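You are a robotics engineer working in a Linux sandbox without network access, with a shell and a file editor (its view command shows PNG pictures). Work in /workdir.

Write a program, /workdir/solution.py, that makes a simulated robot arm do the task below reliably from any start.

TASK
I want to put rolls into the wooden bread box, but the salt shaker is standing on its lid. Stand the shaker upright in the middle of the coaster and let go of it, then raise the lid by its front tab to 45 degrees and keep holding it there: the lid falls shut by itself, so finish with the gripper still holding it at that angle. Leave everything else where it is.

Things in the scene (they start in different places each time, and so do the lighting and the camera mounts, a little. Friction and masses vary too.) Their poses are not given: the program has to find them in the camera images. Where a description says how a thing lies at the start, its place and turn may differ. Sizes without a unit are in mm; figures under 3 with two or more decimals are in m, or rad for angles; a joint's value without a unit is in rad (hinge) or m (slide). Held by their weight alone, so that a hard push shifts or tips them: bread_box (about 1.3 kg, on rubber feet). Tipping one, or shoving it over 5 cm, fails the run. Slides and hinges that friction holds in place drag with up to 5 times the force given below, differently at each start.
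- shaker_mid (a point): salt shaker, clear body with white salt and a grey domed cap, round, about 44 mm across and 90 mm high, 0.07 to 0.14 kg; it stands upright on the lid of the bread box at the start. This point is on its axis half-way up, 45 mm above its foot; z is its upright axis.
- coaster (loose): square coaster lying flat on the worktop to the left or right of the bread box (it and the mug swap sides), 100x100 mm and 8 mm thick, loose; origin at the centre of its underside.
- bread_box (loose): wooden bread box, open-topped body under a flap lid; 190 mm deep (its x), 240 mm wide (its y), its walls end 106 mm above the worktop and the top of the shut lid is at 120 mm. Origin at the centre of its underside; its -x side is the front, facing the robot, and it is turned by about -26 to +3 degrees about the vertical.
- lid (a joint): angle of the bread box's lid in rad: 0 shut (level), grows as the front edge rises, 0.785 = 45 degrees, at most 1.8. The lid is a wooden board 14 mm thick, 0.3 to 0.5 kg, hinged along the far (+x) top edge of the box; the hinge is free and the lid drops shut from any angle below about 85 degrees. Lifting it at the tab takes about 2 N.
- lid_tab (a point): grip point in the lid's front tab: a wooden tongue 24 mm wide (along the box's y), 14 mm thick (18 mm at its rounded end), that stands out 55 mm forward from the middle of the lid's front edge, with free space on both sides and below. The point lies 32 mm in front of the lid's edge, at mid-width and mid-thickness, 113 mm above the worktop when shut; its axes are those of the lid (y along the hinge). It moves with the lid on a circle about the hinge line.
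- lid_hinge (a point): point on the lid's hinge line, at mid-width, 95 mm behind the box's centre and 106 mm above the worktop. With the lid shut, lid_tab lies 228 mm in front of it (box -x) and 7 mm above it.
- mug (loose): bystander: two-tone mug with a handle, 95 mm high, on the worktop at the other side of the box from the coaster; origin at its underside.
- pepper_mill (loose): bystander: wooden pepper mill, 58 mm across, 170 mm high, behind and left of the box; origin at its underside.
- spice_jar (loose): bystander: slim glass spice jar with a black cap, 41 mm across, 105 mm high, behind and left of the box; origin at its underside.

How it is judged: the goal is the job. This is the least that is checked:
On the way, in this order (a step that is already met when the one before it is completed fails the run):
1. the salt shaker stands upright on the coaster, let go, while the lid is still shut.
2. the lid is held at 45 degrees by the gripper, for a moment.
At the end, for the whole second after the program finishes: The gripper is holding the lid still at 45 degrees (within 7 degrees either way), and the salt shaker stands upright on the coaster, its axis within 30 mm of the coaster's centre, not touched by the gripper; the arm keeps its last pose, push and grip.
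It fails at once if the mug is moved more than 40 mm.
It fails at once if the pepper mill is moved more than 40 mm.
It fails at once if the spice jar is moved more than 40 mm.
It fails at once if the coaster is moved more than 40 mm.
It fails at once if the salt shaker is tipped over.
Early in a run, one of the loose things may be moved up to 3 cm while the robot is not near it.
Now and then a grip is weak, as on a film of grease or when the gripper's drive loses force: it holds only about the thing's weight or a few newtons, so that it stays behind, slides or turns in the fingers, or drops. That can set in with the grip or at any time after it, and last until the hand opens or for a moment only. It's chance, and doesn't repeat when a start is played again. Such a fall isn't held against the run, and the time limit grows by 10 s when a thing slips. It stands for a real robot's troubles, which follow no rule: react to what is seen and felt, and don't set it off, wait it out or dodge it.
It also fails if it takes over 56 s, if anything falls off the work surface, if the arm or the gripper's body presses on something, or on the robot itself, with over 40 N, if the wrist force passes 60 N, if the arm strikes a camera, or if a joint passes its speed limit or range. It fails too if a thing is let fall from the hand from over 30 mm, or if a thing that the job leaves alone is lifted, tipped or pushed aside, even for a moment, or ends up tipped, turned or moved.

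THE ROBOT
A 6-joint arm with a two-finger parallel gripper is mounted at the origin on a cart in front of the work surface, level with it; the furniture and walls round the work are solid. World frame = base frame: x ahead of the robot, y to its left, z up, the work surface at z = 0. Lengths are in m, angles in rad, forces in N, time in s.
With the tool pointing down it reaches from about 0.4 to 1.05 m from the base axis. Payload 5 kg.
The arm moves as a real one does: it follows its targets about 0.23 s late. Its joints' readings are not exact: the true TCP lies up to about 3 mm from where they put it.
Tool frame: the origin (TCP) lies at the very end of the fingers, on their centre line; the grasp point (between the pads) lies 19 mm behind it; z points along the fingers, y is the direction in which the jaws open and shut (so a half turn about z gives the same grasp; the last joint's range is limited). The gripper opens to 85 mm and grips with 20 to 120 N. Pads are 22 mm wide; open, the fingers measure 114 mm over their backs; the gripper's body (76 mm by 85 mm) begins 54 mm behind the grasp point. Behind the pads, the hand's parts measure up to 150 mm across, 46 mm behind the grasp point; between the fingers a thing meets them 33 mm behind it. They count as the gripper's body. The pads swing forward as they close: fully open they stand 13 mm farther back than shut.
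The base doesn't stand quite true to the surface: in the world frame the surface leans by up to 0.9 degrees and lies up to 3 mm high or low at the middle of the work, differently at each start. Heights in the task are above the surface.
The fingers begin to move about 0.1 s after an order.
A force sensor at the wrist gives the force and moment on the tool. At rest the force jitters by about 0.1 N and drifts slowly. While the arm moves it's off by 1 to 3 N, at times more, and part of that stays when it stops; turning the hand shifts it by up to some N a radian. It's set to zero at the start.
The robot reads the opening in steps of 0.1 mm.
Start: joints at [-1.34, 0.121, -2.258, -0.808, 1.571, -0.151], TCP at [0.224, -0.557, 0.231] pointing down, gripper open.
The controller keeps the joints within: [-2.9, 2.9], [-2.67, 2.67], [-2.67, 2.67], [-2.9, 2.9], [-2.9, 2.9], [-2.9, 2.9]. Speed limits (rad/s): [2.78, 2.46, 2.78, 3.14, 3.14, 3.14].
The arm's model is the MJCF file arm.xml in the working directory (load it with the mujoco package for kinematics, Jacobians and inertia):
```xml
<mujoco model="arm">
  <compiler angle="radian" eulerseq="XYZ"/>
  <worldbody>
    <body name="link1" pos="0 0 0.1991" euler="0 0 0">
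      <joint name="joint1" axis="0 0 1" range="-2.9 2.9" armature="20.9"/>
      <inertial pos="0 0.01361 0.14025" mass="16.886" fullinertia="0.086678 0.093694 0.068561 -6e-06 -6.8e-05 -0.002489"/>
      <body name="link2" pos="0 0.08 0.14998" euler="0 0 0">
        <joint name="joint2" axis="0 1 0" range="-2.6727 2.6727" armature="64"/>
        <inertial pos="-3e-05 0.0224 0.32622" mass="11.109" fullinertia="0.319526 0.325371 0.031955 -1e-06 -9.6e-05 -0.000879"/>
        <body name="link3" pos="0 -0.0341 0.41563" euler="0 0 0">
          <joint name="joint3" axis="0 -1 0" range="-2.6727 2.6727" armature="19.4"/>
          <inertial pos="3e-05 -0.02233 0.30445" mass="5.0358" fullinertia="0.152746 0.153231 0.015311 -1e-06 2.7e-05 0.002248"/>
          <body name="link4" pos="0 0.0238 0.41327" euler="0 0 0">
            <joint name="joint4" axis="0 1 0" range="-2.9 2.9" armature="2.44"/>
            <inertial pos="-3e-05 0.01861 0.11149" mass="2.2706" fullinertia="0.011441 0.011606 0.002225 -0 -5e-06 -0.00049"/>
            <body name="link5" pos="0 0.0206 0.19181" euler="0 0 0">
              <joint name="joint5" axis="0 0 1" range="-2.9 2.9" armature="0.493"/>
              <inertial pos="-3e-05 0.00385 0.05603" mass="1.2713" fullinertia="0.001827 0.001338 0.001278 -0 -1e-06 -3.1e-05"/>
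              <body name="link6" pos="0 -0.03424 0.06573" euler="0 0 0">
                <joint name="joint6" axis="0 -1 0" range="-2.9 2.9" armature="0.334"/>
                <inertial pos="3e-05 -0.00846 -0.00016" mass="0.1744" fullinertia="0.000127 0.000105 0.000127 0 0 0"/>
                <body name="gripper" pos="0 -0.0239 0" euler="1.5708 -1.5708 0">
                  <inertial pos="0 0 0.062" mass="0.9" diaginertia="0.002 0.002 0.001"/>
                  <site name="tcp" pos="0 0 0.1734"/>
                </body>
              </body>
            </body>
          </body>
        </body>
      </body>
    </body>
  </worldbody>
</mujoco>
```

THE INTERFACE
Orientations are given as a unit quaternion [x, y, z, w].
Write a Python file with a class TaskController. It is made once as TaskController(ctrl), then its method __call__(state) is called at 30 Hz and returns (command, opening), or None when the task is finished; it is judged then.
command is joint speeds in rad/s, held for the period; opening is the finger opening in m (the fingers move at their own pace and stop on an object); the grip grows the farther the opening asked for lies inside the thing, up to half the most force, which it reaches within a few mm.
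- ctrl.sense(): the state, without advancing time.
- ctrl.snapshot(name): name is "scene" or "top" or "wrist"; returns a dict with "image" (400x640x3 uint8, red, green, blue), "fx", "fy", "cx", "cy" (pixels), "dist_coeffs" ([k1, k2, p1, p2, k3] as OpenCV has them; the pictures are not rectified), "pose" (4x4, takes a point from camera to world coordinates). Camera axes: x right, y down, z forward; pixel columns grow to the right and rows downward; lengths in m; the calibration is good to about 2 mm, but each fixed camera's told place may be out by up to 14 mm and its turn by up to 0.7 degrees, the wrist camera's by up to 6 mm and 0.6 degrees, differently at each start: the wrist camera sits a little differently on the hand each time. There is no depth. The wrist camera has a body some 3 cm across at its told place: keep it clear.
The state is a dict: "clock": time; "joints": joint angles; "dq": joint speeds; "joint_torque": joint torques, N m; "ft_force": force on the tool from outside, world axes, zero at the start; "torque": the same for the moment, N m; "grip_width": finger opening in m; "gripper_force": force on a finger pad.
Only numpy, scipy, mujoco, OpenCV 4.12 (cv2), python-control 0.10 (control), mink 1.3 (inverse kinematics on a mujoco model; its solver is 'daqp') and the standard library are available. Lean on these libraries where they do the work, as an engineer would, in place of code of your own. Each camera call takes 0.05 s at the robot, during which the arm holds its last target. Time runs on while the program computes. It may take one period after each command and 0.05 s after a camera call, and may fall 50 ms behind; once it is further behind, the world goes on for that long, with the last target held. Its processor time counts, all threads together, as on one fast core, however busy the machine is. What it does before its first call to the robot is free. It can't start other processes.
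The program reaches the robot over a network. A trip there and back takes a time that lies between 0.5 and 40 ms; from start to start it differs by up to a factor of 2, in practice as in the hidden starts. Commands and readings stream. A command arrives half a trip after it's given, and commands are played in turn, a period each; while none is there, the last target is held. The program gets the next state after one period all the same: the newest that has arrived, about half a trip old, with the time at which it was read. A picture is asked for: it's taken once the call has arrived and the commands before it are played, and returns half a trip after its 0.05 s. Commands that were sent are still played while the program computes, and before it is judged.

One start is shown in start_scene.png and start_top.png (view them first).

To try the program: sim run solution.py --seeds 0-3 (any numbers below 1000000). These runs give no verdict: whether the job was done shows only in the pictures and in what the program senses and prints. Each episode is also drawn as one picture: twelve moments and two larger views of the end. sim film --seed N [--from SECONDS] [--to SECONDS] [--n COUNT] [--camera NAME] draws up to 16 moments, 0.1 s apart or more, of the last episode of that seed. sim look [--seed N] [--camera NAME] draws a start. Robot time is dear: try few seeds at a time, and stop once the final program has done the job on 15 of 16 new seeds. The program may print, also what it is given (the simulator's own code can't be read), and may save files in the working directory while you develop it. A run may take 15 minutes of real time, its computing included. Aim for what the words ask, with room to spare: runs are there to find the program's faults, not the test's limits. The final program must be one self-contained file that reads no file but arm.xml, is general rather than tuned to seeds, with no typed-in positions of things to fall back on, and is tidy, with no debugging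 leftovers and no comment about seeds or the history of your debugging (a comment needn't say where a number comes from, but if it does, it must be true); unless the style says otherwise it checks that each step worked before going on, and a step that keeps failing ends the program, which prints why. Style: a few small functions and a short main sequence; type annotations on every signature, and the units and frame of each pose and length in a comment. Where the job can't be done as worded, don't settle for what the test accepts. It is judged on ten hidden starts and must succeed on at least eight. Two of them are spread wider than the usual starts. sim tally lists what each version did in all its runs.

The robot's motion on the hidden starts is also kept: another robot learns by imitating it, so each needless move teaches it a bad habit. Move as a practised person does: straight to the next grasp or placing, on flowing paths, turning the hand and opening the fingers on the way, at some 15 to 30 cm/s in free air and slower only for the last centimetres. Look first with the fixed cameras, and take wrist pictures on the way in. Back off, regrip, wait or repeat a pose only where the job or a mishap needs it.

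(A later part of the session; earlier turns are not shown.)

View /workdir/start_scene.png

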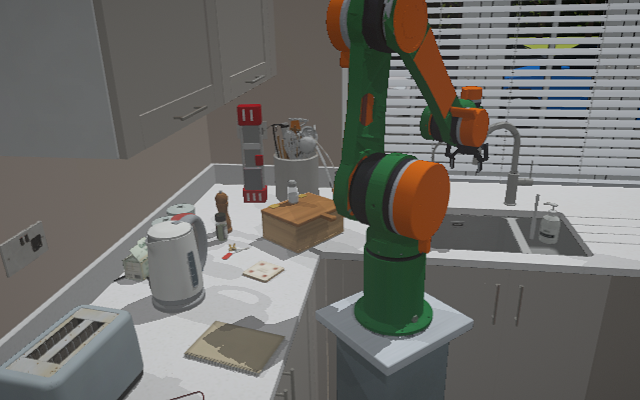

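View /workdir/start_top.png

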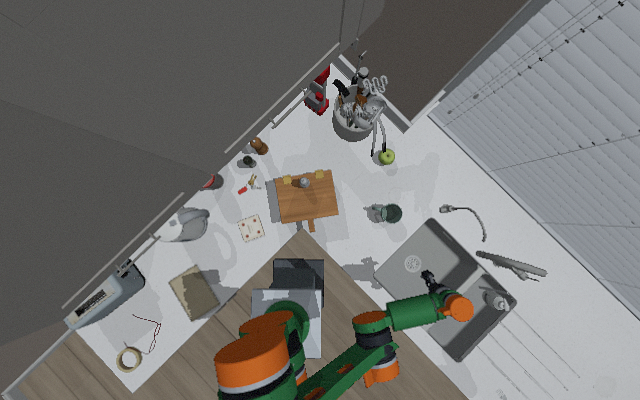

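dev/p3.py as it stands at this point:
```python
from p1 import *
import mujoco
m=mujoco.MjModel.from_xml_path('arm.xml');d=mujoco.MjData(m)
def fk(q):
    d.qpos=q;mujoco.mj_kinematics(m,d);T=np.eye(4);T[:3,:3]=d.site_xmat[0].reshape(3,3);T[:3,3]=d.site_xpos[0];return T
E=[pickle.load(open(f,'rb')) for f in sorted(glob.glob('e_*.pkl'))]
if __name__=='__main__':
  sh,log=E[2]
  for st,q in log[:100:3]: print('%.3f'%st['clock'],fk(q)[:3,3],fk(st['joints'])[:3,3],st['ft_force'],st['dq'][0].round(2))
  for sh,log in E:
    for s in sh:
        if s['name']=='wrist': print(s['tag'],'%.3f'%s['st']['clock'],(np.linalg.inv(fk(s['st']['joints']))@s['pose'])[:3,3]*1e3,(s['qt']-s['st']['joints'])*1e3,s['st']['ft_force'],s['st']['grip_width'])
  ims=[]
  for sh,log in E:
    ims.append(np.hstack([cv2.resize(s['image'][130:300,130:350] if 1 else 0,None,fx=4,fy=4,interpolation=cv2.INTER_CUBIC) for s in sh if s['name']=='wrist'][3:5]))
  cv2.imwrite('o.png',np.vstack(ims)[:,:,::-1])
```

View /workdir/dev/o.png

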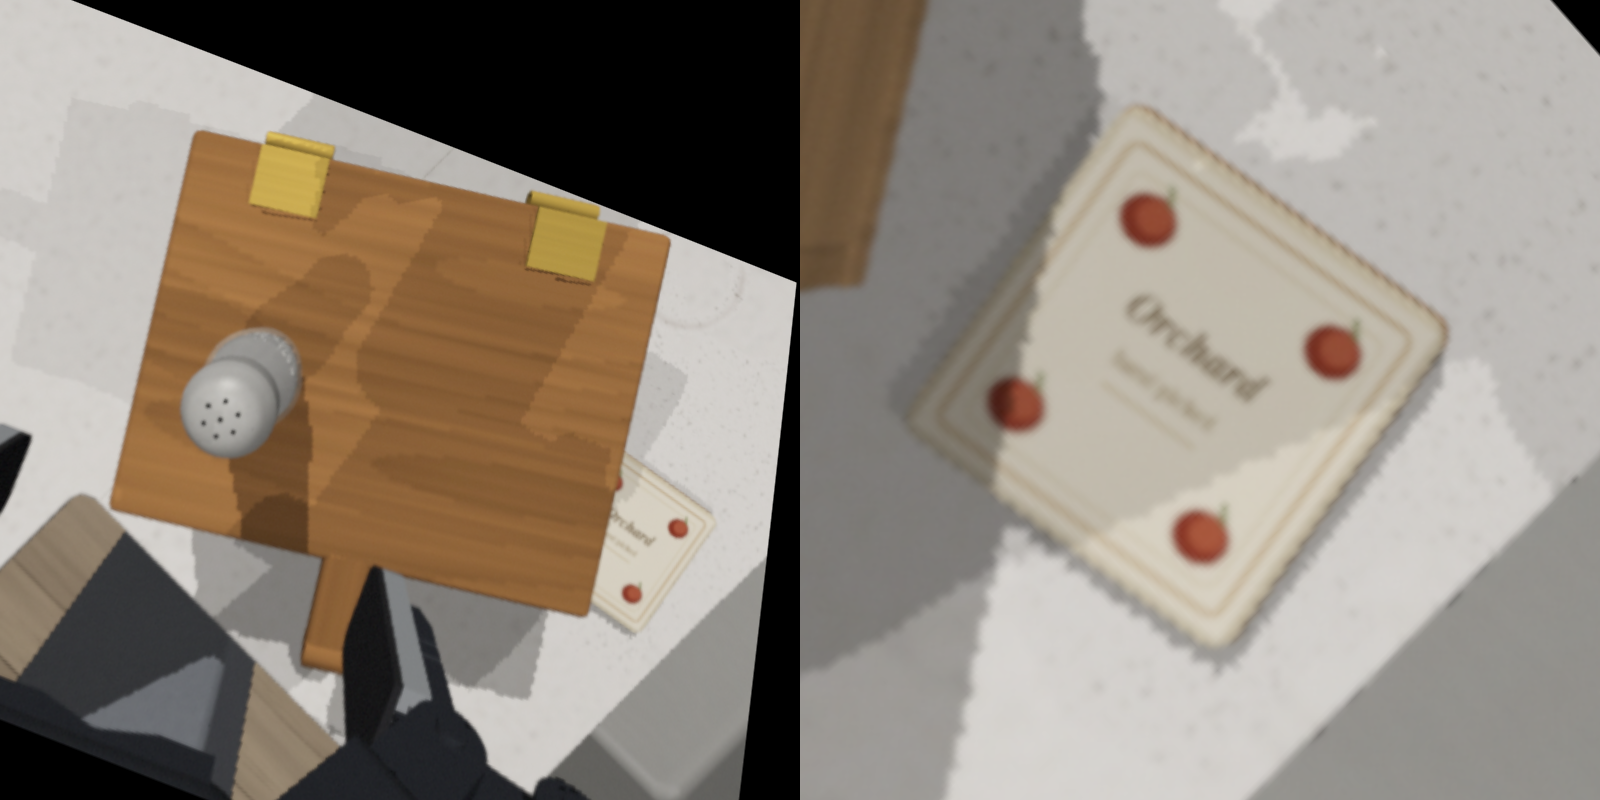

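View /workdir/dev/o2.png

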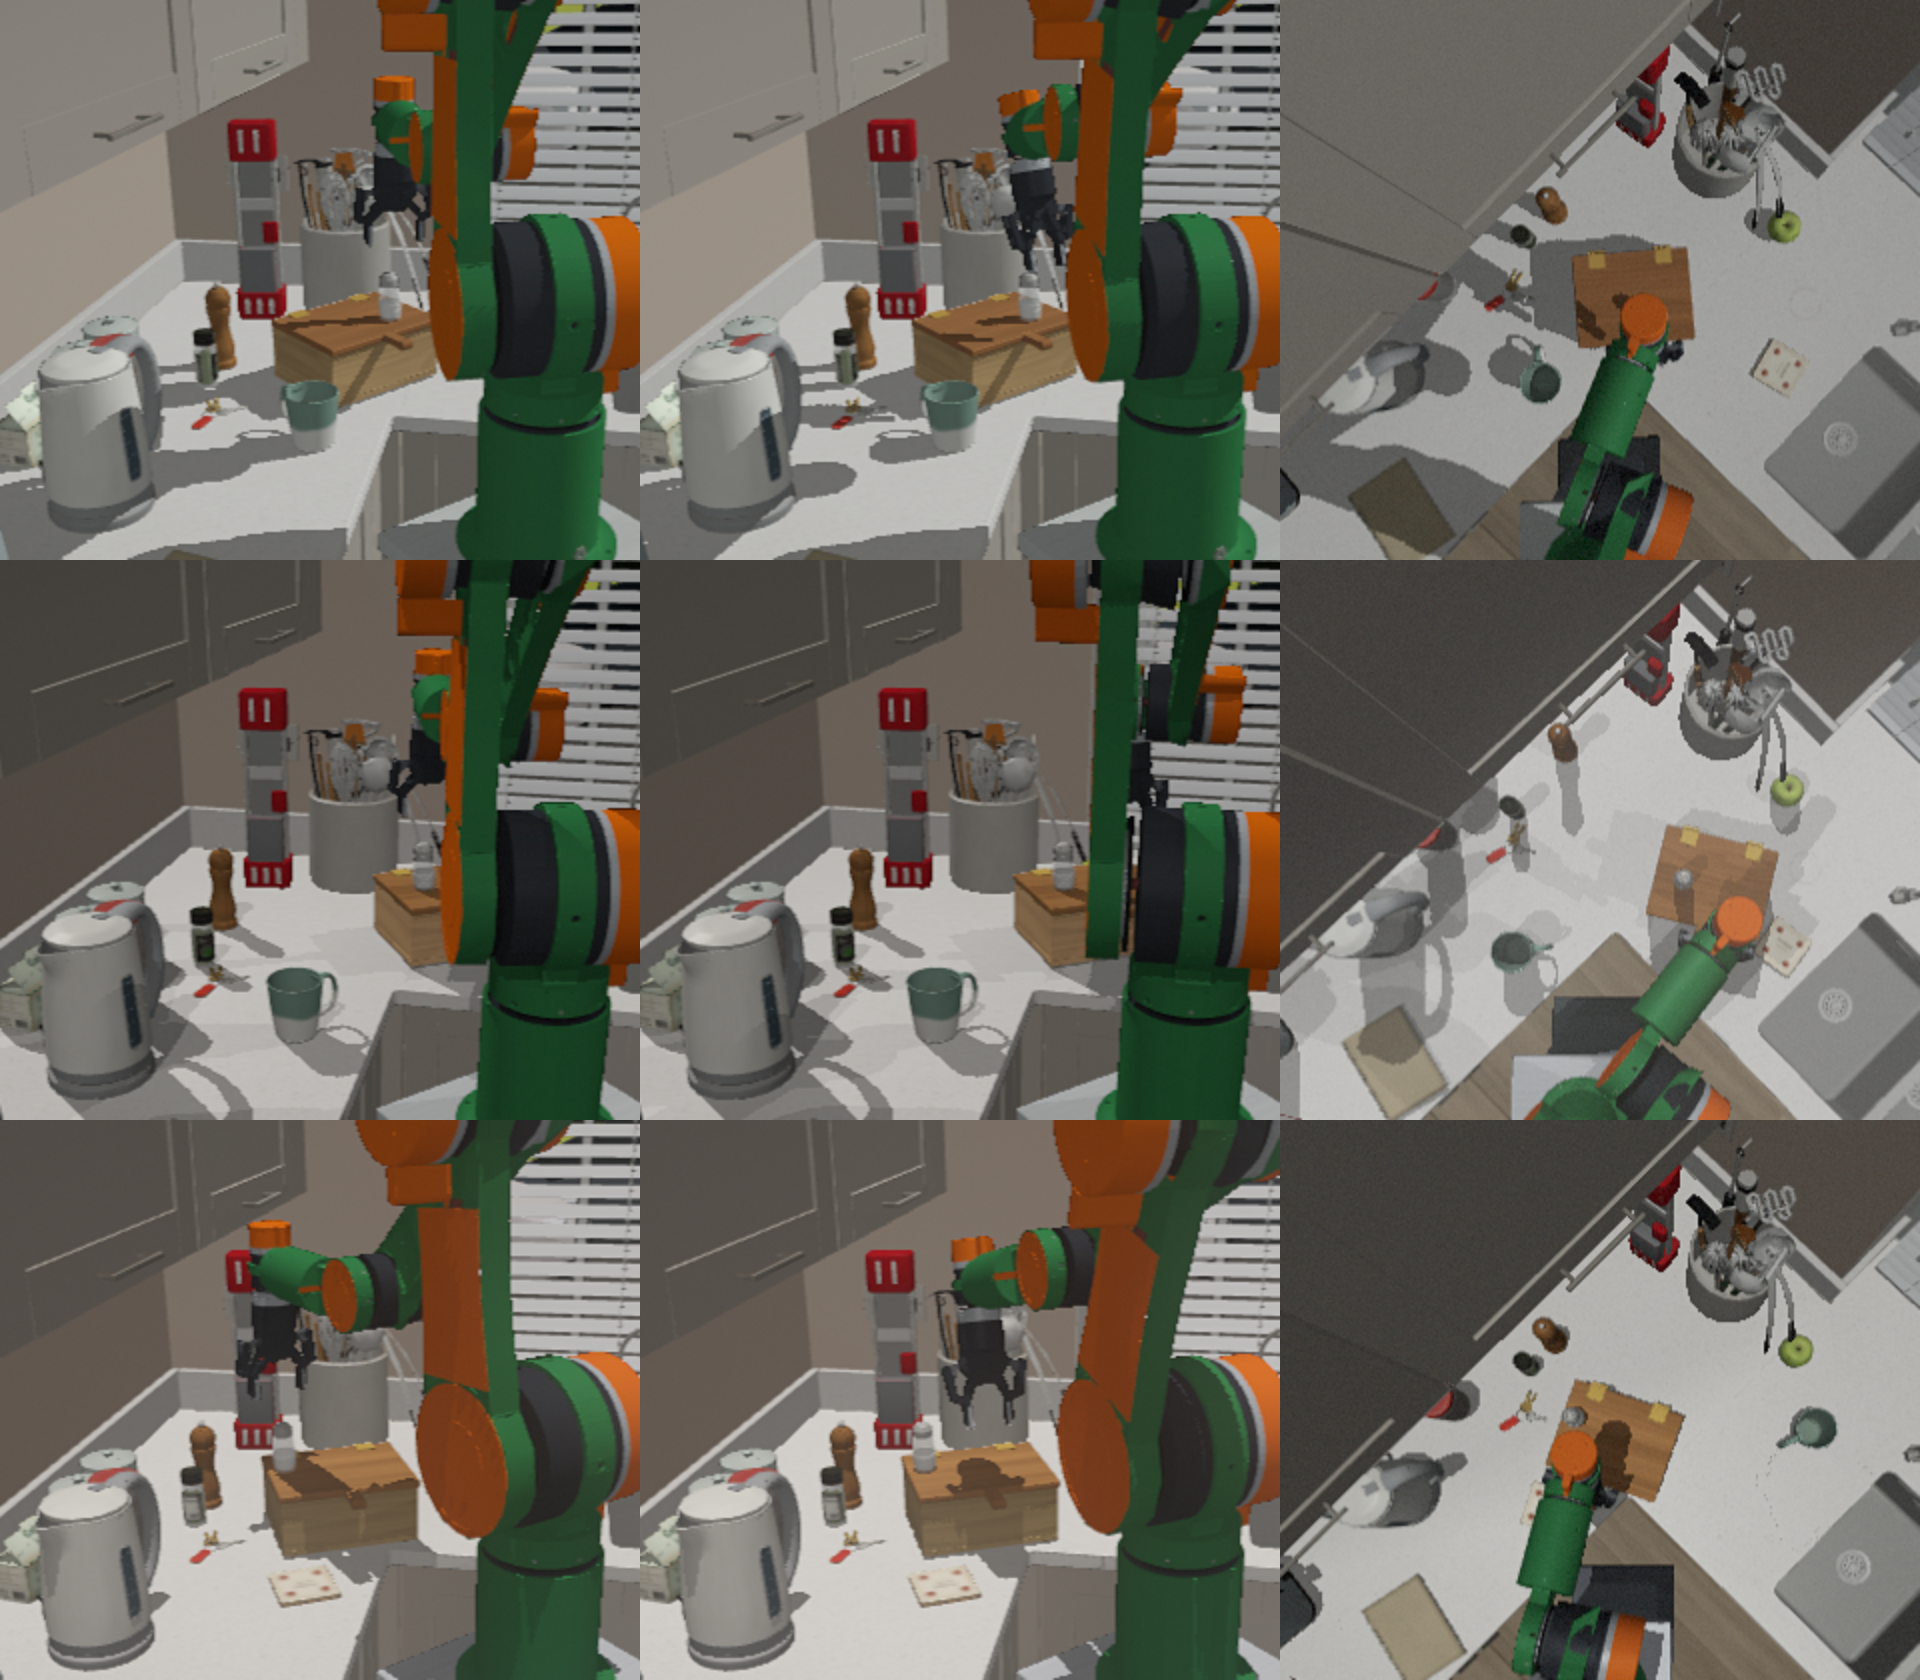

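```bash
cd /workdir/dev; cat > vis.py <<'E'
"""Stand the salt shaker on the coaster, then raise the bread box's lid to 45 degrees and hold it.

Lengths are in m, angles in rad, forces in N and times in s. Positions are in the world (base)
frame unless a comment says otherwise.
"""
from __future__ import annotations

from collections.abc import Callable, Generator
from dataclasses import dataclass, replace
from itertools import combinations
from typing import Any

import cv2
import mink
import mujoco
import numpy as np
from scipy.optimize import least_squares
from scipy.spatial.transform import Rotation

cv2.setNumThreads(1)

Array = np.ndarray

# Bread box, in m in its own frame: origin under its centre, x to the hinge, z up.
LID_TOP = 0.120
LID_FRONT, LID_BACK, LID_SIDE = -0.101, 0.095, 0.122
TAB_END, TAB_SIDE = -0.156, 0.012
TAB = np.array([-0.133, 0.0, 0.113])
HINGE = np.array([0.095, 0.0, 0.106])
LID_EDGES = np.array([  # (x, y) of both ends of each edge, anticlockwise from above
    [[LID_BACK, -LID_SIDE], [LID_BACK, LID_SIDE]],
    [[LID_BACK, LID_SIDE], [LID_FRONT, LID_SIDE]],
    [[LID_FRONT, LID_SIDE], [LID_FRONT, TAB_SIDE]],
    [[LID_FRONT, TAB_SIDE], [TAB_END, TAB_SIDE]],
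    [[TAB_END, -TAB_SIDE], [LID_FRONT, -TAB_SIDE]],
    [[LID_FRONT, -TAB_SIDE], [LID_FRONT, -LID_SIDE]],
    [[LID_FRONT, -LID_SIDE], [LID_BACK, -LID_SIDE]]])

# Shaker and coaster, m.
SHAKER_HEIGHT, SHAKER_RADIUS = 0.090, 0.022
HOLE_RING = 0.0065  # six holes in the cap lie this far from a seventh on the axis
COASTER_TOP = 0.008
DOT_PITCH = 0.057  # side of the square of four red dots round the coaster's centre

# Corners of the open pads' tips that face the wrist camera, m in the tool frame.
PAD_CORNERS = np.array([[0.011, -0.0426, -0.013], [0.011, 0.0426, -0.013]])


class TaskFailed(Exception):
    """A step could not be done; the message says why."""


# ---------------------------------------------------------------- seeing

def frame(origin: Array, yaw: float = 0.0, pitch: float = 0.0) -> Array:
    """4x4 pose at origin (m), turned by yaw about z and then by pitch about its own y (rad)."""
    pose = np.eye(4)
    pose[:3, :3] = Rotation.from_euler("ZY", [yaw, pitch]).as_matrix()
    pose[:3, 3] = origin
    return pose


def apply(pose: Array, points: Array) -> Array:
    """Points (m) taken from a 4x4 pose's own frame to its parent frame."""
    return points @ pose[:3, :3].T + pose[:3, 3]


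def yaw_of(pose: Array) -> float:
    """Heading (rad) of a 4x4 pose's x axis."""
    return float(np.arctan2(pose[1, 0], pose[0, 0]))


@dataclass
class View:
    """A picture and its calibration; pose (4x4, m) takes camera to world coordinates."""
    image: Array
    matrix: Array
    distortion: Array
    pose: Array

    def project(self, points: Array) -> Array:
        """Pixels of world points (m)."""
        local = apply(np.linalg.inv(self.pose), points.reshape(-1, 3))
        pixels = cv2.projectPoints(local, np.zeros(3), np.zeros(3), self.matrix, self.distortion)[0]
        return pixels.reshape(*points.shape[:-1], 2)

    def rays(self, pixels: Array) -> Array:
        """World directions of the rays through pixels."""
        flat = cv2.undistortPoints(pixels.reshape(-1, 1, 2).astype(float), self.matrix, self.distortion)
        return cv2.convertPointsToHomogeneous(flat)[:, 0] @ self.pose[:3, :3].T

    def on_plane(self, pixels: Array, height: float) -> Array:
        """World points (m) where the rays through pixels reach a height (m)."""
        rays = self.rays(pixels)
        return self.pose[:3, 3] + rays * (height - self.pose[2, 3]) / rays[:, 2:]

    def plan(self, centre: Array, cells: int, cell: float) -> tuple[Array, Array]:
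        """RGB map of the xy plane of the 4x4 world pose centre, 2 * cells + 1 cells of side cell (m)
        across, and the 4x3 matrix that takes (column, row, 1) to homogeneous world coordinates."""
        half = cells * cell
        to_world = centre @ np.array([[cell, 0, -half], [0, cell, -half], [0, 0, 0], [0, 0, 1]])
        to_camera = np.linalg.inv(self.pose)[:3] @ to_world
        maps = cv2.initUndistortRectifyMap(self.matrix, self.distortion, np.linalg.inv(to_camera),
                                           np.eye(3), (2 * cells + 1,) * 2, cv2.CV_32FC1)
        return cv2.remap(self.image, *maps, cv2.INTER_LINEAR).astype(np.float32), to_world


def tint(image: Array, channel: int) -> Array:
    """Red's lead over green (1) or blue (2) as a share of the brightness; shadows change it little."""
    red, green, blue = cv2.split(image.astype(np.float32))
    return (red - (green if channel == 1 else blue)) / (red + green + blue + 20)


def log_grey(image: Array) -> Array:
    """Logarithm of the brightness, in which contrast does not depend on the light."""
    return np.log(cv2.cvtColor(image.astype(np.float32), cv2.COLOR_RGB2GRAY) + 15)


def disc(radius: float) -> Array:
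    """Round mask of a radius in pixels."""
    return cv2.getStructuringElement(cv2.MORPH_ELLIPSE, (2 * round(radius) + 1,) * 2)


def peak(score: Array) -> tuple[Array, float]:
    """(column, row) of a map's highest point, to a fraction of a pixel, and the value there."""
    _, best, _, (column, row) = cv2.minMaxLoc(score)
    patch = cv2.getRectSubPix(score, (3, 3), (column, row))
    lines = np.array([patch[1], patch[:, 1]])
    bend = np.maximum(2 * lines[:, 1] - lines[:, 0] - lines[:, 2], 1e-9)
    return np.array([column, row]) + (lines[:, 2] - lines[:, 0]) / (2 * bend), best


def find_pad_corner(view: View, corner: Array) -> Array:
    """Pixel of a dark pad corner, in a view whose pose is given in the tool frame (corner: m, tool)."""
    reach, size = 24, 61
    outward = np.sign(corner[1])
    expected = view.project(corner)
    grey = log_grey(cv2.getRectSubPix(view.image, (2 * reach + size,) * 2, tuple(expected)))
    score = 1.0
    for edge, order, sign in (([0, 0.006 * outward, 0], (0, 1), -1), ([-0.016, 0, 0], (1, 0), -outward)):
        line = view.project(corner + np.outer(np.linspace(0.2, 1, 40), edge)) - expected + size // 2
        kernel = np.histogram2d(line[:, 1], line[:, 0], size, [[-0.5, size - 0.5]] * 2)[0] / len(line)
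        slope = np.clip(sign * cv2.Sobel(grey, -1, *order), 0, None)
        score = score * cv2.matchTemplate(np.sqrt(slope), kernel.astype(np.float32), cv2.TM_CCORR)
    return expected + peak(score)[0] - reach


def wrist_correction(view: View, tool: Array) -> Array | None:
    """4x4 pose (m) of the true wrist camera in the told one, from where the open pads show.

    tool is the world pose of the tool when the picture was taken."""
    view = replace(view, pose=np.linalg.inv(tool) @ view.pose)
    pixels = np.array([find_pad_corner(view, corner) for corner in PAD_CORNERS])

    def correction(x: Array) -> Array:
        pose = np.eye(4)
        pose[:3, :3], pose[:3, 3] = Rotation.from_rotvec(0.005 * x[3:]).as_matrix(), 0.003 * x[:3]
        return pose

    def misfit(x: Array) -> Array:
        seen = replace(view, pose=view.pose @ correction(x)).project(PAD_CORNERS)
        return np.r_[(seen - pixels).ravel() / 0.5, x]

    fit = least_squares(misfit, np.zeros(6), method="lm")
    return correction(fit.x) if fit.cost < 15 else None


def guess_box(view: View) -> Array | None:
    """Rough world pose (4x4, m) of the box: the wooden patch that has the lid's size."""
    cell = 0.004
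    image, to_world = view.plan(frame(np.array([0.6, 0.0, LID_TOP])), 150, cell)
    wood = cv2.inRange(tint(image, 2), 0.13, 0.45)
    outlines = cv2.findContours(cv2.morphologyEx(wood, cv2.MORPH_OPEN, disc(1)),
                                cv2.RETR_EXTERNAL, cv2.CHAIN_APPROX_SIMPLE)[0]
    filled = cv2.drawContours(np.zeros_like(wood), outlines, -1, 255, cv2.FILLED)
    boards = cv2.morphologyEx(filled, cv2.MORPH_OPEN, disc(0.03 / cell))
    for outline in cv2.findContours(boards, cv2.RETR_EXTERNAL, cv2.CHAIN_APPROX_SIMPLE)[0]:
        centre, sides, degrees = cv2.minAreaRect(outline)
        if np.allclose(np.sort(sides) * cell, [LID_BACK - LID_FRONT, 2 * LID_SIDE], atol=0.025):
            depthwise = np.radians(degrees + (90 if sides[0] > sides[1] else 0))
            return frame((to_world @ [*centre, 1])[:3] - [0, 0, LID_TOP], np.arctan(np.tan(depthwise)))
    return None


def lid_outline(view: View, lid: Array, reach: float) -> tuple[Array, Array, Array]:
    """Where the lid's top ends, within reach (m) of where its world pose lid (4x4) has it.

    Returns points (m) and outward normals of the model's edges in the lid's frame (the box's
    when shut), and the world rays on which those edges are seen."""
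    points, normals = [], []
    for start, end in LID_EDGES:
        length = np.linalg.norm(end - start)
        along = (end - start) / length
        for distance in np.arange(0.008, length - 0.006, 0.006):
            points.append([*(start + distance * along), LID_TOP])
            normals.append([along[1], -along[0], 0.0])
    points, normals = np.array(points), np.array(normals)
    eye = apply(np.linalg.inv(lid), view.pose[:3, 3])
    offsets = np.linspace(-reach, reach, 41)
    pixels = view.project(apply(lid, points[:, None] + offsets[:, None] * normals[:, None]))
    colours = cv2.remap(view.image, pixels.astype(np.float32), None, cv2.INTER_LINEAR)
    wood = tint(colours, 2)
    lead = colours[..., 0].astype(float) - colours[..., 2]
    cut = 5 + np.argmax(cv2.filter2D(wood, -1, np.array([[1.0, 1, 1, 0, -1, -1, -1]]))[:, 5:-5], axis=1)
    inside, outside = (wood[np.arange(len(cut)), cut + step] for step in (-5, 5))
    good = ((inside > 0.12) & (outside < 0.5 * inside)
            & (np.sum((eye - points) * normals, axis=1) < 0.02)  # no side wall shows beyond the edge
            & np.all((pixels > 0) & (pixels < view.image.shape[1::-1]), axis=(1, 2)))
    if not good.any():
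        return points[good], normals[good], points[good]
    return points[good], normals[good], view.rays(pixels[np.arange(len(cut)), cut][good])


def fit_box(view: View, box: Array, reach: float, height_spread: float) -> Array | None:
    """World pose (4x4, m) of the shut box fitted to the lid's edges, from a pose box that is good to
    reach (m); its height may change by about height_spread (m)."""
    eye = view.pose[:3, 3]
    start = np.r_[box[:3, 3], yaw_of(box)]
    x = start
    for search in (reach, max(reach / 3, 0.006)):
        points, normals, rays = lid_outline(view, frame(x[:3], x[3]), search)
        if min(np.count_nonzero(normals[:, 0]), np.count_nonzero(normals[:, 1])) < 8:
            return None

        def misfit(x: Array) -> Array:
            seen = eye + rays * (x[2] + LID_TOP - eye[2]) / rays[:, 2:] - x[:3]
            local = seen @ cv2.Rodrigues(np.array([0, 0, x[3]]))[0]
            return np.r_[np.sum((local - points) * normals, axis=1) / 0.001, (x[2] - start[2]) / height_spread]

        fit = least_squares(misfit, x, loss="soft_l1", x_scale=[1, 1, 1, 10], ftol=1e-3)
        x = fit.x
    return frame(x[:3], x[3]) if np.median(np.abs(fit.fun)) < 2 else None


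def guess_shaker(view: View, box: Array) -> Array | None:
    """Rough world position (m) of the shaker's foot: the roundest grey patch on the lid."""
    cell, cells = 0.002, 70
    image, to_world = view.plan(box @ frame(np.array([0, 0, LID_TOP])), cells, cell)
    x, y = np.meshgrid(*[np.arange(-cells, cells + 1) * cell] * 2)
    margin = np.minimum(np.minimum(x - LID_FRONT, LID_BACK - x), LID_SIDE - np.abs(y))
    grey = ((tint(image, 2) < 0.1) & (margin > 0.004)).astype(np.float32)
    mask = disc(SHAKER_RADIUS / cell)
    centre, share = peak(cv2.filter2D(grey, -1, mask / mask.sum()))
    if share < 0.4:
        return None
    seen = (to_world @ [*centre, 1])[:3]
    middle = view.on_plane(view.project(seen), seen[2] + SHAKER_HEIGHT / 2)[0]
    return np.r_[middle[:2], seen[2]]


def find_cap(view: View, expected: Array, reach: float) -> Array | None:
    """World position (m) of the top of the shaker's cap, by its seven holes, on the level of
    expected (m, world) and within reach (m) of it."""
    cell = 0.0005
    ring = HOLE_RING / cell
    image, to_world = view.plan(frame(expected), round(reach / cell + ring), cell)
    dark = cv2.morphologyEx(cv2.GaussianBlur(log_grey(image), (0, 0), 1), cv2.MORPH_BLACKHAT, disc(4))
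    dark = cv2.GaussianBlur(np.sqrt(np.maximum(dark, 0)), (0, 0), 1) * (np.abs(tint(image, 2)) < 0.1)
    edge = round(ring)
    size = len(dark) - 2 * edge
    score = np.zeros((size, size), np.float32)
    for turn in np.radians(np.arange(0, 60, 7.5)):
        holes = ring * np.exp(1j * (turn + np.pi / 3 * np.arange(6)))
        gaps = np.r_[holes * np.exp(1j * np.pi / 6), holes * np.exp(1j * np.pi / 6) / np.sqrt(3)]
        on, off = ([dark[edge + round(p.imag):, edge + round(p.real):][:size, :size] for p in places]
                   for places in (np.r_[holes, 0], gaps))
        score = np.maximum(score, (np.mean(on, axis=0) + np.min(on, axis=0)) / 2 - np.mean(off, axis=0))
    centre, contrast = peak(score)
    DBG.append(contrast)
    return (to_world @ [*(centre + edge), 1])[:3] if contrast > 0.08 else None


def find_coaster(view: View, expected: Array, reach: float, cell: float) -> Array | None:
    """World position (m) of the middle of the coaster's top, from three or four of its red dots,
    within reach (m) of expected (m, world); cell (m) is the detail to look at."""
    image, to_world = view.plan(frame(expected), round((reach + DOT_PITCH) / cell), cell)
    red = tint(image, 1)
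    spots = cv2.morphologyEx(red, cv2.MORPH_TOPHAT, disc(0.013 / cell))
    _, _, stats, centres = cv2.connectedComponentsWithStats(((spots > 0.045) & (red > 0.05)).astype(np.uint8))
    area, extent = stats[:, 4] * cell ** 2, stats[:, 2:4].max(axis=1) * cell
    centres = centres[(area > 40e-6) & (area > 0.4 * extent ** 2) & (extent < 0.026)]
    dots = np.c_[centres, np.ones(len(centres))] @ to_world[:3].T
    best, least = None, 0.012
    for one, other in combinations(dots, 2):
        stretch = abs(np.linalg.norm(other - one) - DOT_PITCH * np.sqrt(2))
        if stretch > 0.007:
            continue
        middle, across = (one + other) / 2, np.cross([0, 0, 0.5], other - one)
        misses = [np.linalg.norm(dots - middle - side * across, axis=1).min() for side in (-1, 1)]
        error = min(misses) + 0.5 * min(max(misses), 0.01) + 0.3 * stretch
        if error < least:
            best, least = middle, error
    return best

DBG=[]
E
cat > t1.py <<'E'
from vis import *
from p3 import D,E,fk,K,glob
import time,re
def V(s): return View(s['image'],K(s),s['dist_coeffs'],s['pose'])
def rd(f): return cv2.imread(f)[:,:,::-1].copy()
if __name__=='__main__':
  tool=fk(D[0]['st']['joints']);v=V(D[0]['wrist']);vt=replace(v,pose=np.linalg.inv(tool)@v.pose)
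  print(vt.project(PAD_CORNERS));P=[];ims=[]
  for f in sorted(glob.glob('wr_*.png')):
    im=rd(f);p=np.array([find_pad_corner(replace(vt,image=im),c) for c in PAD_CORNERS]);P.append(p)
    t=time.time();c=wrist_correction(replace(v,image=im),tool);print(f,p.ravel(),None if c is None else c[:3,3]*1e3,round(time.time()-t,3))
    ims.append(np.hstack([cv2.circle(cv2.resize(cv2.getRectSubPix(im,(41,41),tuple(q)),None,fx=3,fy=3),(61,61),2,(255,0,0),-1) for q in p]))
  P=np.array(P);print(P.mean(0),P.std(0)/len(P)**.5)
  cv2.imwrite('o.png',np.vstack([np.hstack(ims[i:i+5]) for i in range(0,40,5)])[:,:,::-1])
  for sh,_ in E:
    top=V(sh[0]);t=time.time();b=guess_box(top);b=fit_box(top,b,.015,1e-4);s=guess_shaker(top,b);c=find_coaster(top,np.r_[b[:2,3],.008],.45,.004)
    print('TOP',b[:3,3]*1e3,yaw_of(b),s*1e3,c*1e3,time.time()-t)
    corr=wrist_correction(V(sh[2]),fk(sh[2]['st']['joints']));print(corr[:3,3]*1e3)
    for w in sh[3:]:
      if w['name']!='wrist':continue
      v=V(w);v.pose=v.pose@corr;t=time.time();b2=fit_box(v,b,.035,.002);t1=time.time();DBG.clear();s2=find_cap(v,s+[0,0,.09],.045);t2=time.time();c2=find_coaster(v,c,.06,.0015);t3=time.time()
      f=lambda x:None if x is None else (x*1e3).round(1)
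      print(w['tag'],f(None if b2 is None else np.r_[b2[:3,3],yaw_of(b2)]),f(s2),np.array(DBG),f(c2),np.diff([t,t1,t2,t3]))
E
python t1.py
```

View /workdir/dev/o.png

```text
[[205.285 261.514]
 [412.846 261.613]]
Traceback (most recent call last):
  File "/workdir/dev/t1.py", line 10, in <module>
    im=rd(f);p=np.array([find_pad_corner(replace(vt,image=im),c) for c in PAD_CORNERS]);P.append(p)
                         ~~~~~~~~~~~~~~~^^^^^^^^^^^^^^^^^^^^^^^^
  File "/workdir/dev/vis.py", line 144, in find_pad_corner
    score = score * cv2.matchTemplate(np.sqrt(slope), kernel.astype(np.float32), cv2.TM_CCORR)
                    ~~~~~~~~~~~~~~~~~^^^^^^^^^^^^^^^^^^^^^^^^^^^^^^^^^^^^^^^^^^^^^^^^^^^^^^^^^
cv2.error: OpenCV(4.12.0) /io/opencv/modules/imgproc/src/templmatch.cpp:1168: error: (-215:Assertion failed) (depth == CV_8U || depth == CV_32F) && type == _templ.type() && _img.dims() <= 2 in function 'matchTemplate'
```

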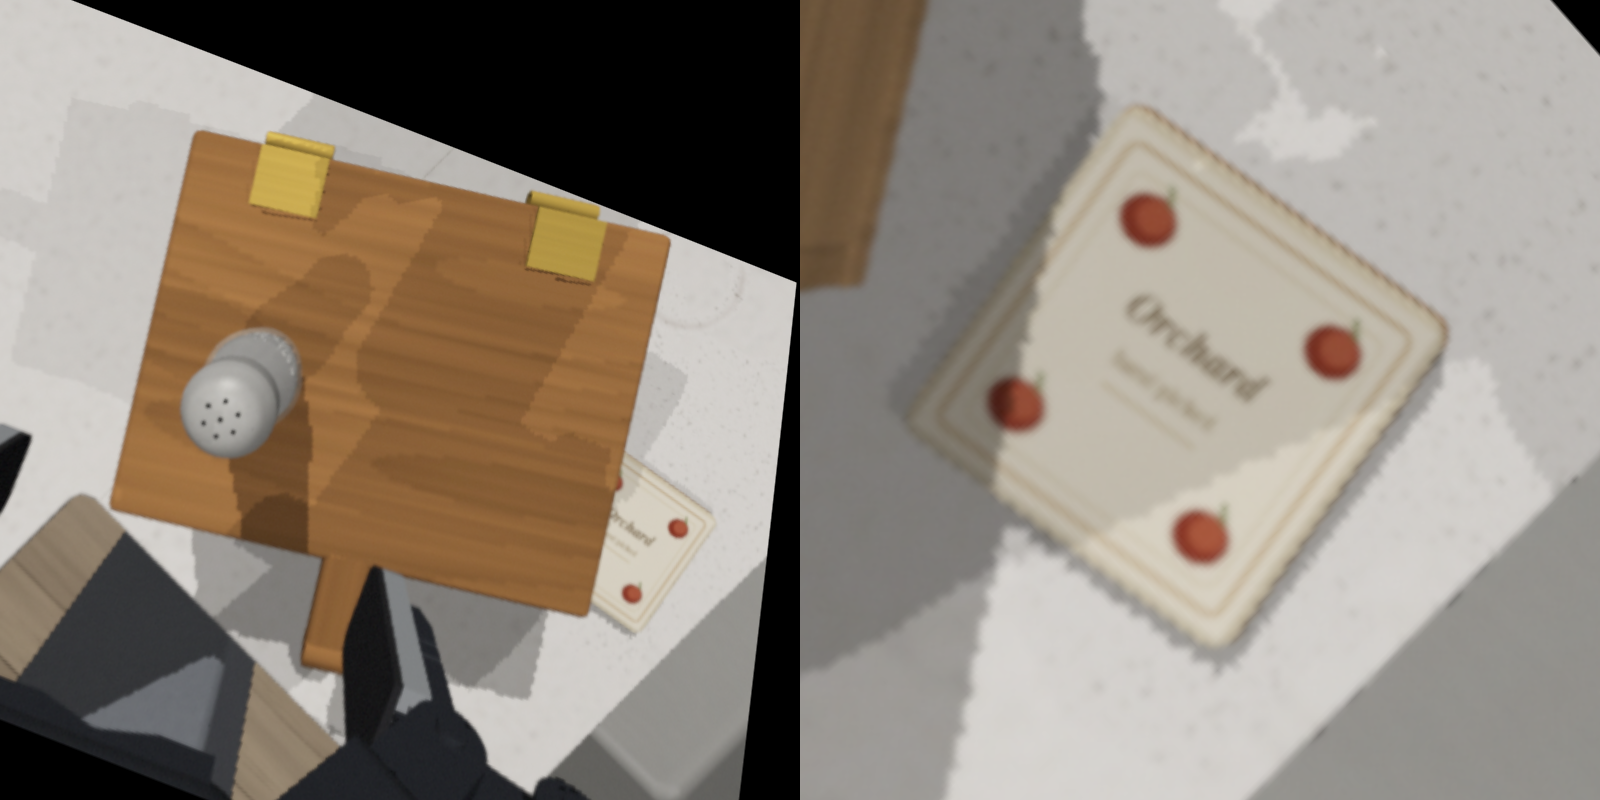

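```bash
cd /workdir/dev; sed -i 's/outward = np.sign(corner\[1\])/outward = 1 if corner[1] > 0 else -1/' vis.py; python t1.py
```

View /workdir/dev/o.png

```text
[[205.285 261.514]
 [412.846 261.613]]
wr_10.png [198.829 270.731 403.826 269.466] [ 3.023 -3.601 -1.78 ] 0.012
wr_11.png [211.548 273.35  417.05  274.416] [-1.989 -5.038 -1.426] 0.01
wr_12.png [200.565 265.154 416.995 265.143] [-0.    -0.423  5.685] 0.013
wr_13.png [210.921 268.247 424.155 268.867] [-3.222 -2.051  3.67 ] 0.013
wr_14.png [208.722 272.202 418.453 271.927] [-1.741 -3.799  1.4  ] 0.01
wr_15.png [188.998 267.442 404.312 267.061] [ 4.489 -1.325  4.949] 0.012
wr_16.png [201.336 275.601 413.976 276.391] [ 0.473 -4.943  3.265] 0.01
wr_17.png [198.981 260.816 416.152 262.276] [0.444 0.981 6.159] 0.01
wr_2.png [208.352 273.918 415.752 274.767] [-1.135 -4.973 -0.148] 0.011
wr_27.png [214.963 262.663 422.518 262.572] [-3.705 -0.41  -0.01 ] 0.01
wr_28.png [199.852 256.957 407.925 257.367] [1.972 1.751 0.346] 0.01
wr_29.png [204.934 277.205 417.899 275.036] [-0.957 -4.932  3.473] 0.012
wr_3.png [203.394 267.713 417.484 267.035] [-0.592 -1.505  4.217] 0.011
wr_30.png [207.568 270.65  413.234 269.924] [-0.497 -3.607 -1.304] 0.007
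wr_31.png [214.364 258.001 426.929 260.038] [-4.379  1.5    3.271] 0.016
wr_32.png [201.03  266.558 415.39  267.695] [ 0.244 -1.395  4.392] 0.018
wr_33.png [205.016 251.403 416.078 252.744] [-0.594  3.984  2.332] 0.012
wr_34.png [199.569 274.375 409.452 274.494] [ 1.698 -4.691  1.481] 0.009
wr_35.png [211.049 270.49  414.741 268.769] [-1.456 -3.593 -2.647] 0.012
wr_36.png [212.139 261.396 418.893 260.885] [-2.472  0.078 -0.538] 0.012
wr_37.png [204.508 264.875 408.996 265.417] [ 0.94  -1.745 -2.09 ] 0.011
wr_38.png [207.304 273.18  418.098 273.954] [-1.404 -4.245  2.089] 0.012
wr_39.png [210.879 260.646 421.879 260.122] [-2.8    0.812  2.265] 0.012
wr_4.png [208.438 258.658 412.472 257.1  ] [-0.507  1.078 -2.378] 0.012
wr_40.png [198.913 263.792 402.952 262.408] [ 3.201 -0.963 -2.414] 0.011
wr_41.png [200.772 262.417 418.83  262.855] [-0.389  0.674  6.695] 0.01
wr_42.png [199.469 267.578 409.099 266.689] [ 1.781 -1.908  1.338] 0.013
wr_43.png [203.28  256.294 416.654 257.397] [-0.4    2.383  3.8  ] 0.012
wr_44.png [192.566 270.987 408.158 270.901] [ 3.114 -2.681  5.125] 0.011
wr_45.png [206.156 270.443 412.791 270.749] [-0.143 -3.614 -0.65 ] 0.012
wr_46.png [203.348 257.642 414.78  256.452] [-0.054  2.137  2.552] 0.01
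wr_47.png [205.453 256.131 411.219 256.706] [ 0.306  1.812 -1.192] 0.014
wr_48.png [196.717 251.692 406.109 251.704] [2.881 3.986 1.221] 0.007
wr_49.png [209.667 260.16  420.967 259.493] [-2.402  1.055  2.461] 0.011
wr_5.png [209.449 252.773 417.983 253.726] [-1.78   3.311  0.672] 0.01
wr_50.png [210.892 265.227 421.812 265.847] [-2.782 -1.163  2.197] 0.012
wr_6.png [206.287 271.089 422.689 270.254] [-2.102 -2.485  5.651] 0.011
wr_7.png [200.021 268.135 412.26  266.938] [ 1.031 -1.764  3.032] 0.011
wr_8.png [199.404 269.458 411.003 270.868] [ 1.412 -2.865  2.621] 0.009
wr_9.png [210.176 266.726 421.775 266.92 ] [-2.643 -1.578  2.631] 0.011
[[204.646 265.319]
 [415.044 265.334]] [[0.917 1.071]
 [0.909 1.047]]
TOP [ 600.589 -118.863   -0.01 ] 0.0691449258385058 [ 555.622 -168.577  119.99 ] [ 435.862 -457.773    8.   ] 0.037387847900390625
[-0.684 -1.557  3.349]
sh_mv None None [0.008] [ 438.2 -439.8    8. ] [0.004 0.008 0.003]
sh_mv [ 604.9 -110.4   -0.    54.7] [ 561.9 -156.6  210. ] [0.425] [ 437.2 -439.9    8. ] [0.016 0.008 0.003]
sh_mv [ 604.6 -108.    -2.2   55.1] [ 561.8 -155.9  210. ] [0.378] [ 436.7 -440.3    8. ] [0.018 0.009 0.003]
sh [ 604.1 -107.6   -2.4   57.5] [ 562.  -155.9  210. ] [0.335] [ 436.2 -440.5    8. ] [0.016 0.009 0.003]
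co_mv None None [0.076] [ 437.6 -439.4    8. ] [0.004 0.009 0.003]
co None None [0.01] [ 438.2 -438.8    8. ] [0.003 0.012 0.004]
tab_mv [ 604.2 -108.7   -2.6   54.6] [ 561.6 -156.7  210. ] [0.48] [ 436.6 -440.4    8. ] [0.015 0.01  0.003]
tab [ 603.7 -108.4   -3.3   51.8] [ 561.3 -155.2  210. ] [0.504] [ 436.  -441.6    8. ] [0.018 0.012 0.003]
TOP [ 539.708 -275.909   -0.02 ] -0.2093395037041099 [ 538.585 -211.012  119.98 ] [ 396.057 -452.576    8.   ] 0.025046586990356445
[ 2.967 -3.71   1.327]
sh_mv [ 549.  -285.4    6.8 -230.8] None [0.02] [ 405.  -450.2    8. ] [0.021 0.01  0.004]
sh_mv [ 549.4 -276.5   -1.7 -228.8] [ 551.7 -208.5  210. ] [0.408] [ 404.1 -450.1    8. ] [0.013 0.011 0.003]
sh_mv [ 549.2 -276.1   -2.  -229.9] [ 551.7 -207.9  210. ] [0.395] [ 403.8 -450.     8. ] [0.02  0.009 0.002]
sh [ 548.8 -275.6   -2.  -230.5] [ 551.9 -207.6  210. ] [0.376] None [0.019 0.01  0.003]
co_mv [ 549.6 -274.2   -4.2 -230.7] None [0.038] [ 404.6 -449.7    8. ] [0.019 0.01  0.004]
co None None [0.003] [ 404.9 -449.3    8. ] [0.003 0.012 0.004]
tab_mv [ 549.2 -276.8   -0.9 -231.9] None [0.016] [ 404.1 -449.8    8. ] [0.024 0.011 0.002]
tab [ 548.7 -276.1   -1.2 -232.1] None [0.056] [ 403.7 -449.9    8. ] [0.023 0.015 0.004]
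TOP [562.558 -36.211  -0.073] -0.33817586834058033 [602.443  43.927 119.927] [413.208 130.539   8.   ] 0.02663874626159668
[-1.234 -5.42   4.345]
sh_mv None None [0.] None [0.003 0.01  0.004]
sh_mv [ 558.2  -43.6   -3.7 -342.4] [599.4  40.6 209.9] [0.183] None [0.016 0.013 0.003]
sh_mv [ 557.6  -44.7   -2.8 -349.2] [598.1  39.4 209.9] [0.24] None [0.016 0.011 0.004]
sh [ 557.3  -45.3   -1.6 -351.9] [597.6  38.5 209.9] [0.446] [409.5 121.    8. ] [0.017 0.011 0.003]
co_mv [ 556.5  -45.    -1.5 -347.5] [596.8  38.  209.9] [0.136] [407.8 120.5   8. ] [0.02  0.011 0.004]
co [ 555.8  -45.7   -2.2 -348.2] None [0.] [408.6 120.    8. ] [0.027 0.008 0.003]
tab_mv [ 556.3  -48.    -2.8 -353.9] None [0.] [409.3 118.3   8. ] [0.015 0.008 0.003]
tab [ 556.9  -47.2   -2.3 -348.4] None [0.025] [409.2 118.4   8. ] [0.013 0.008 0.003]
```

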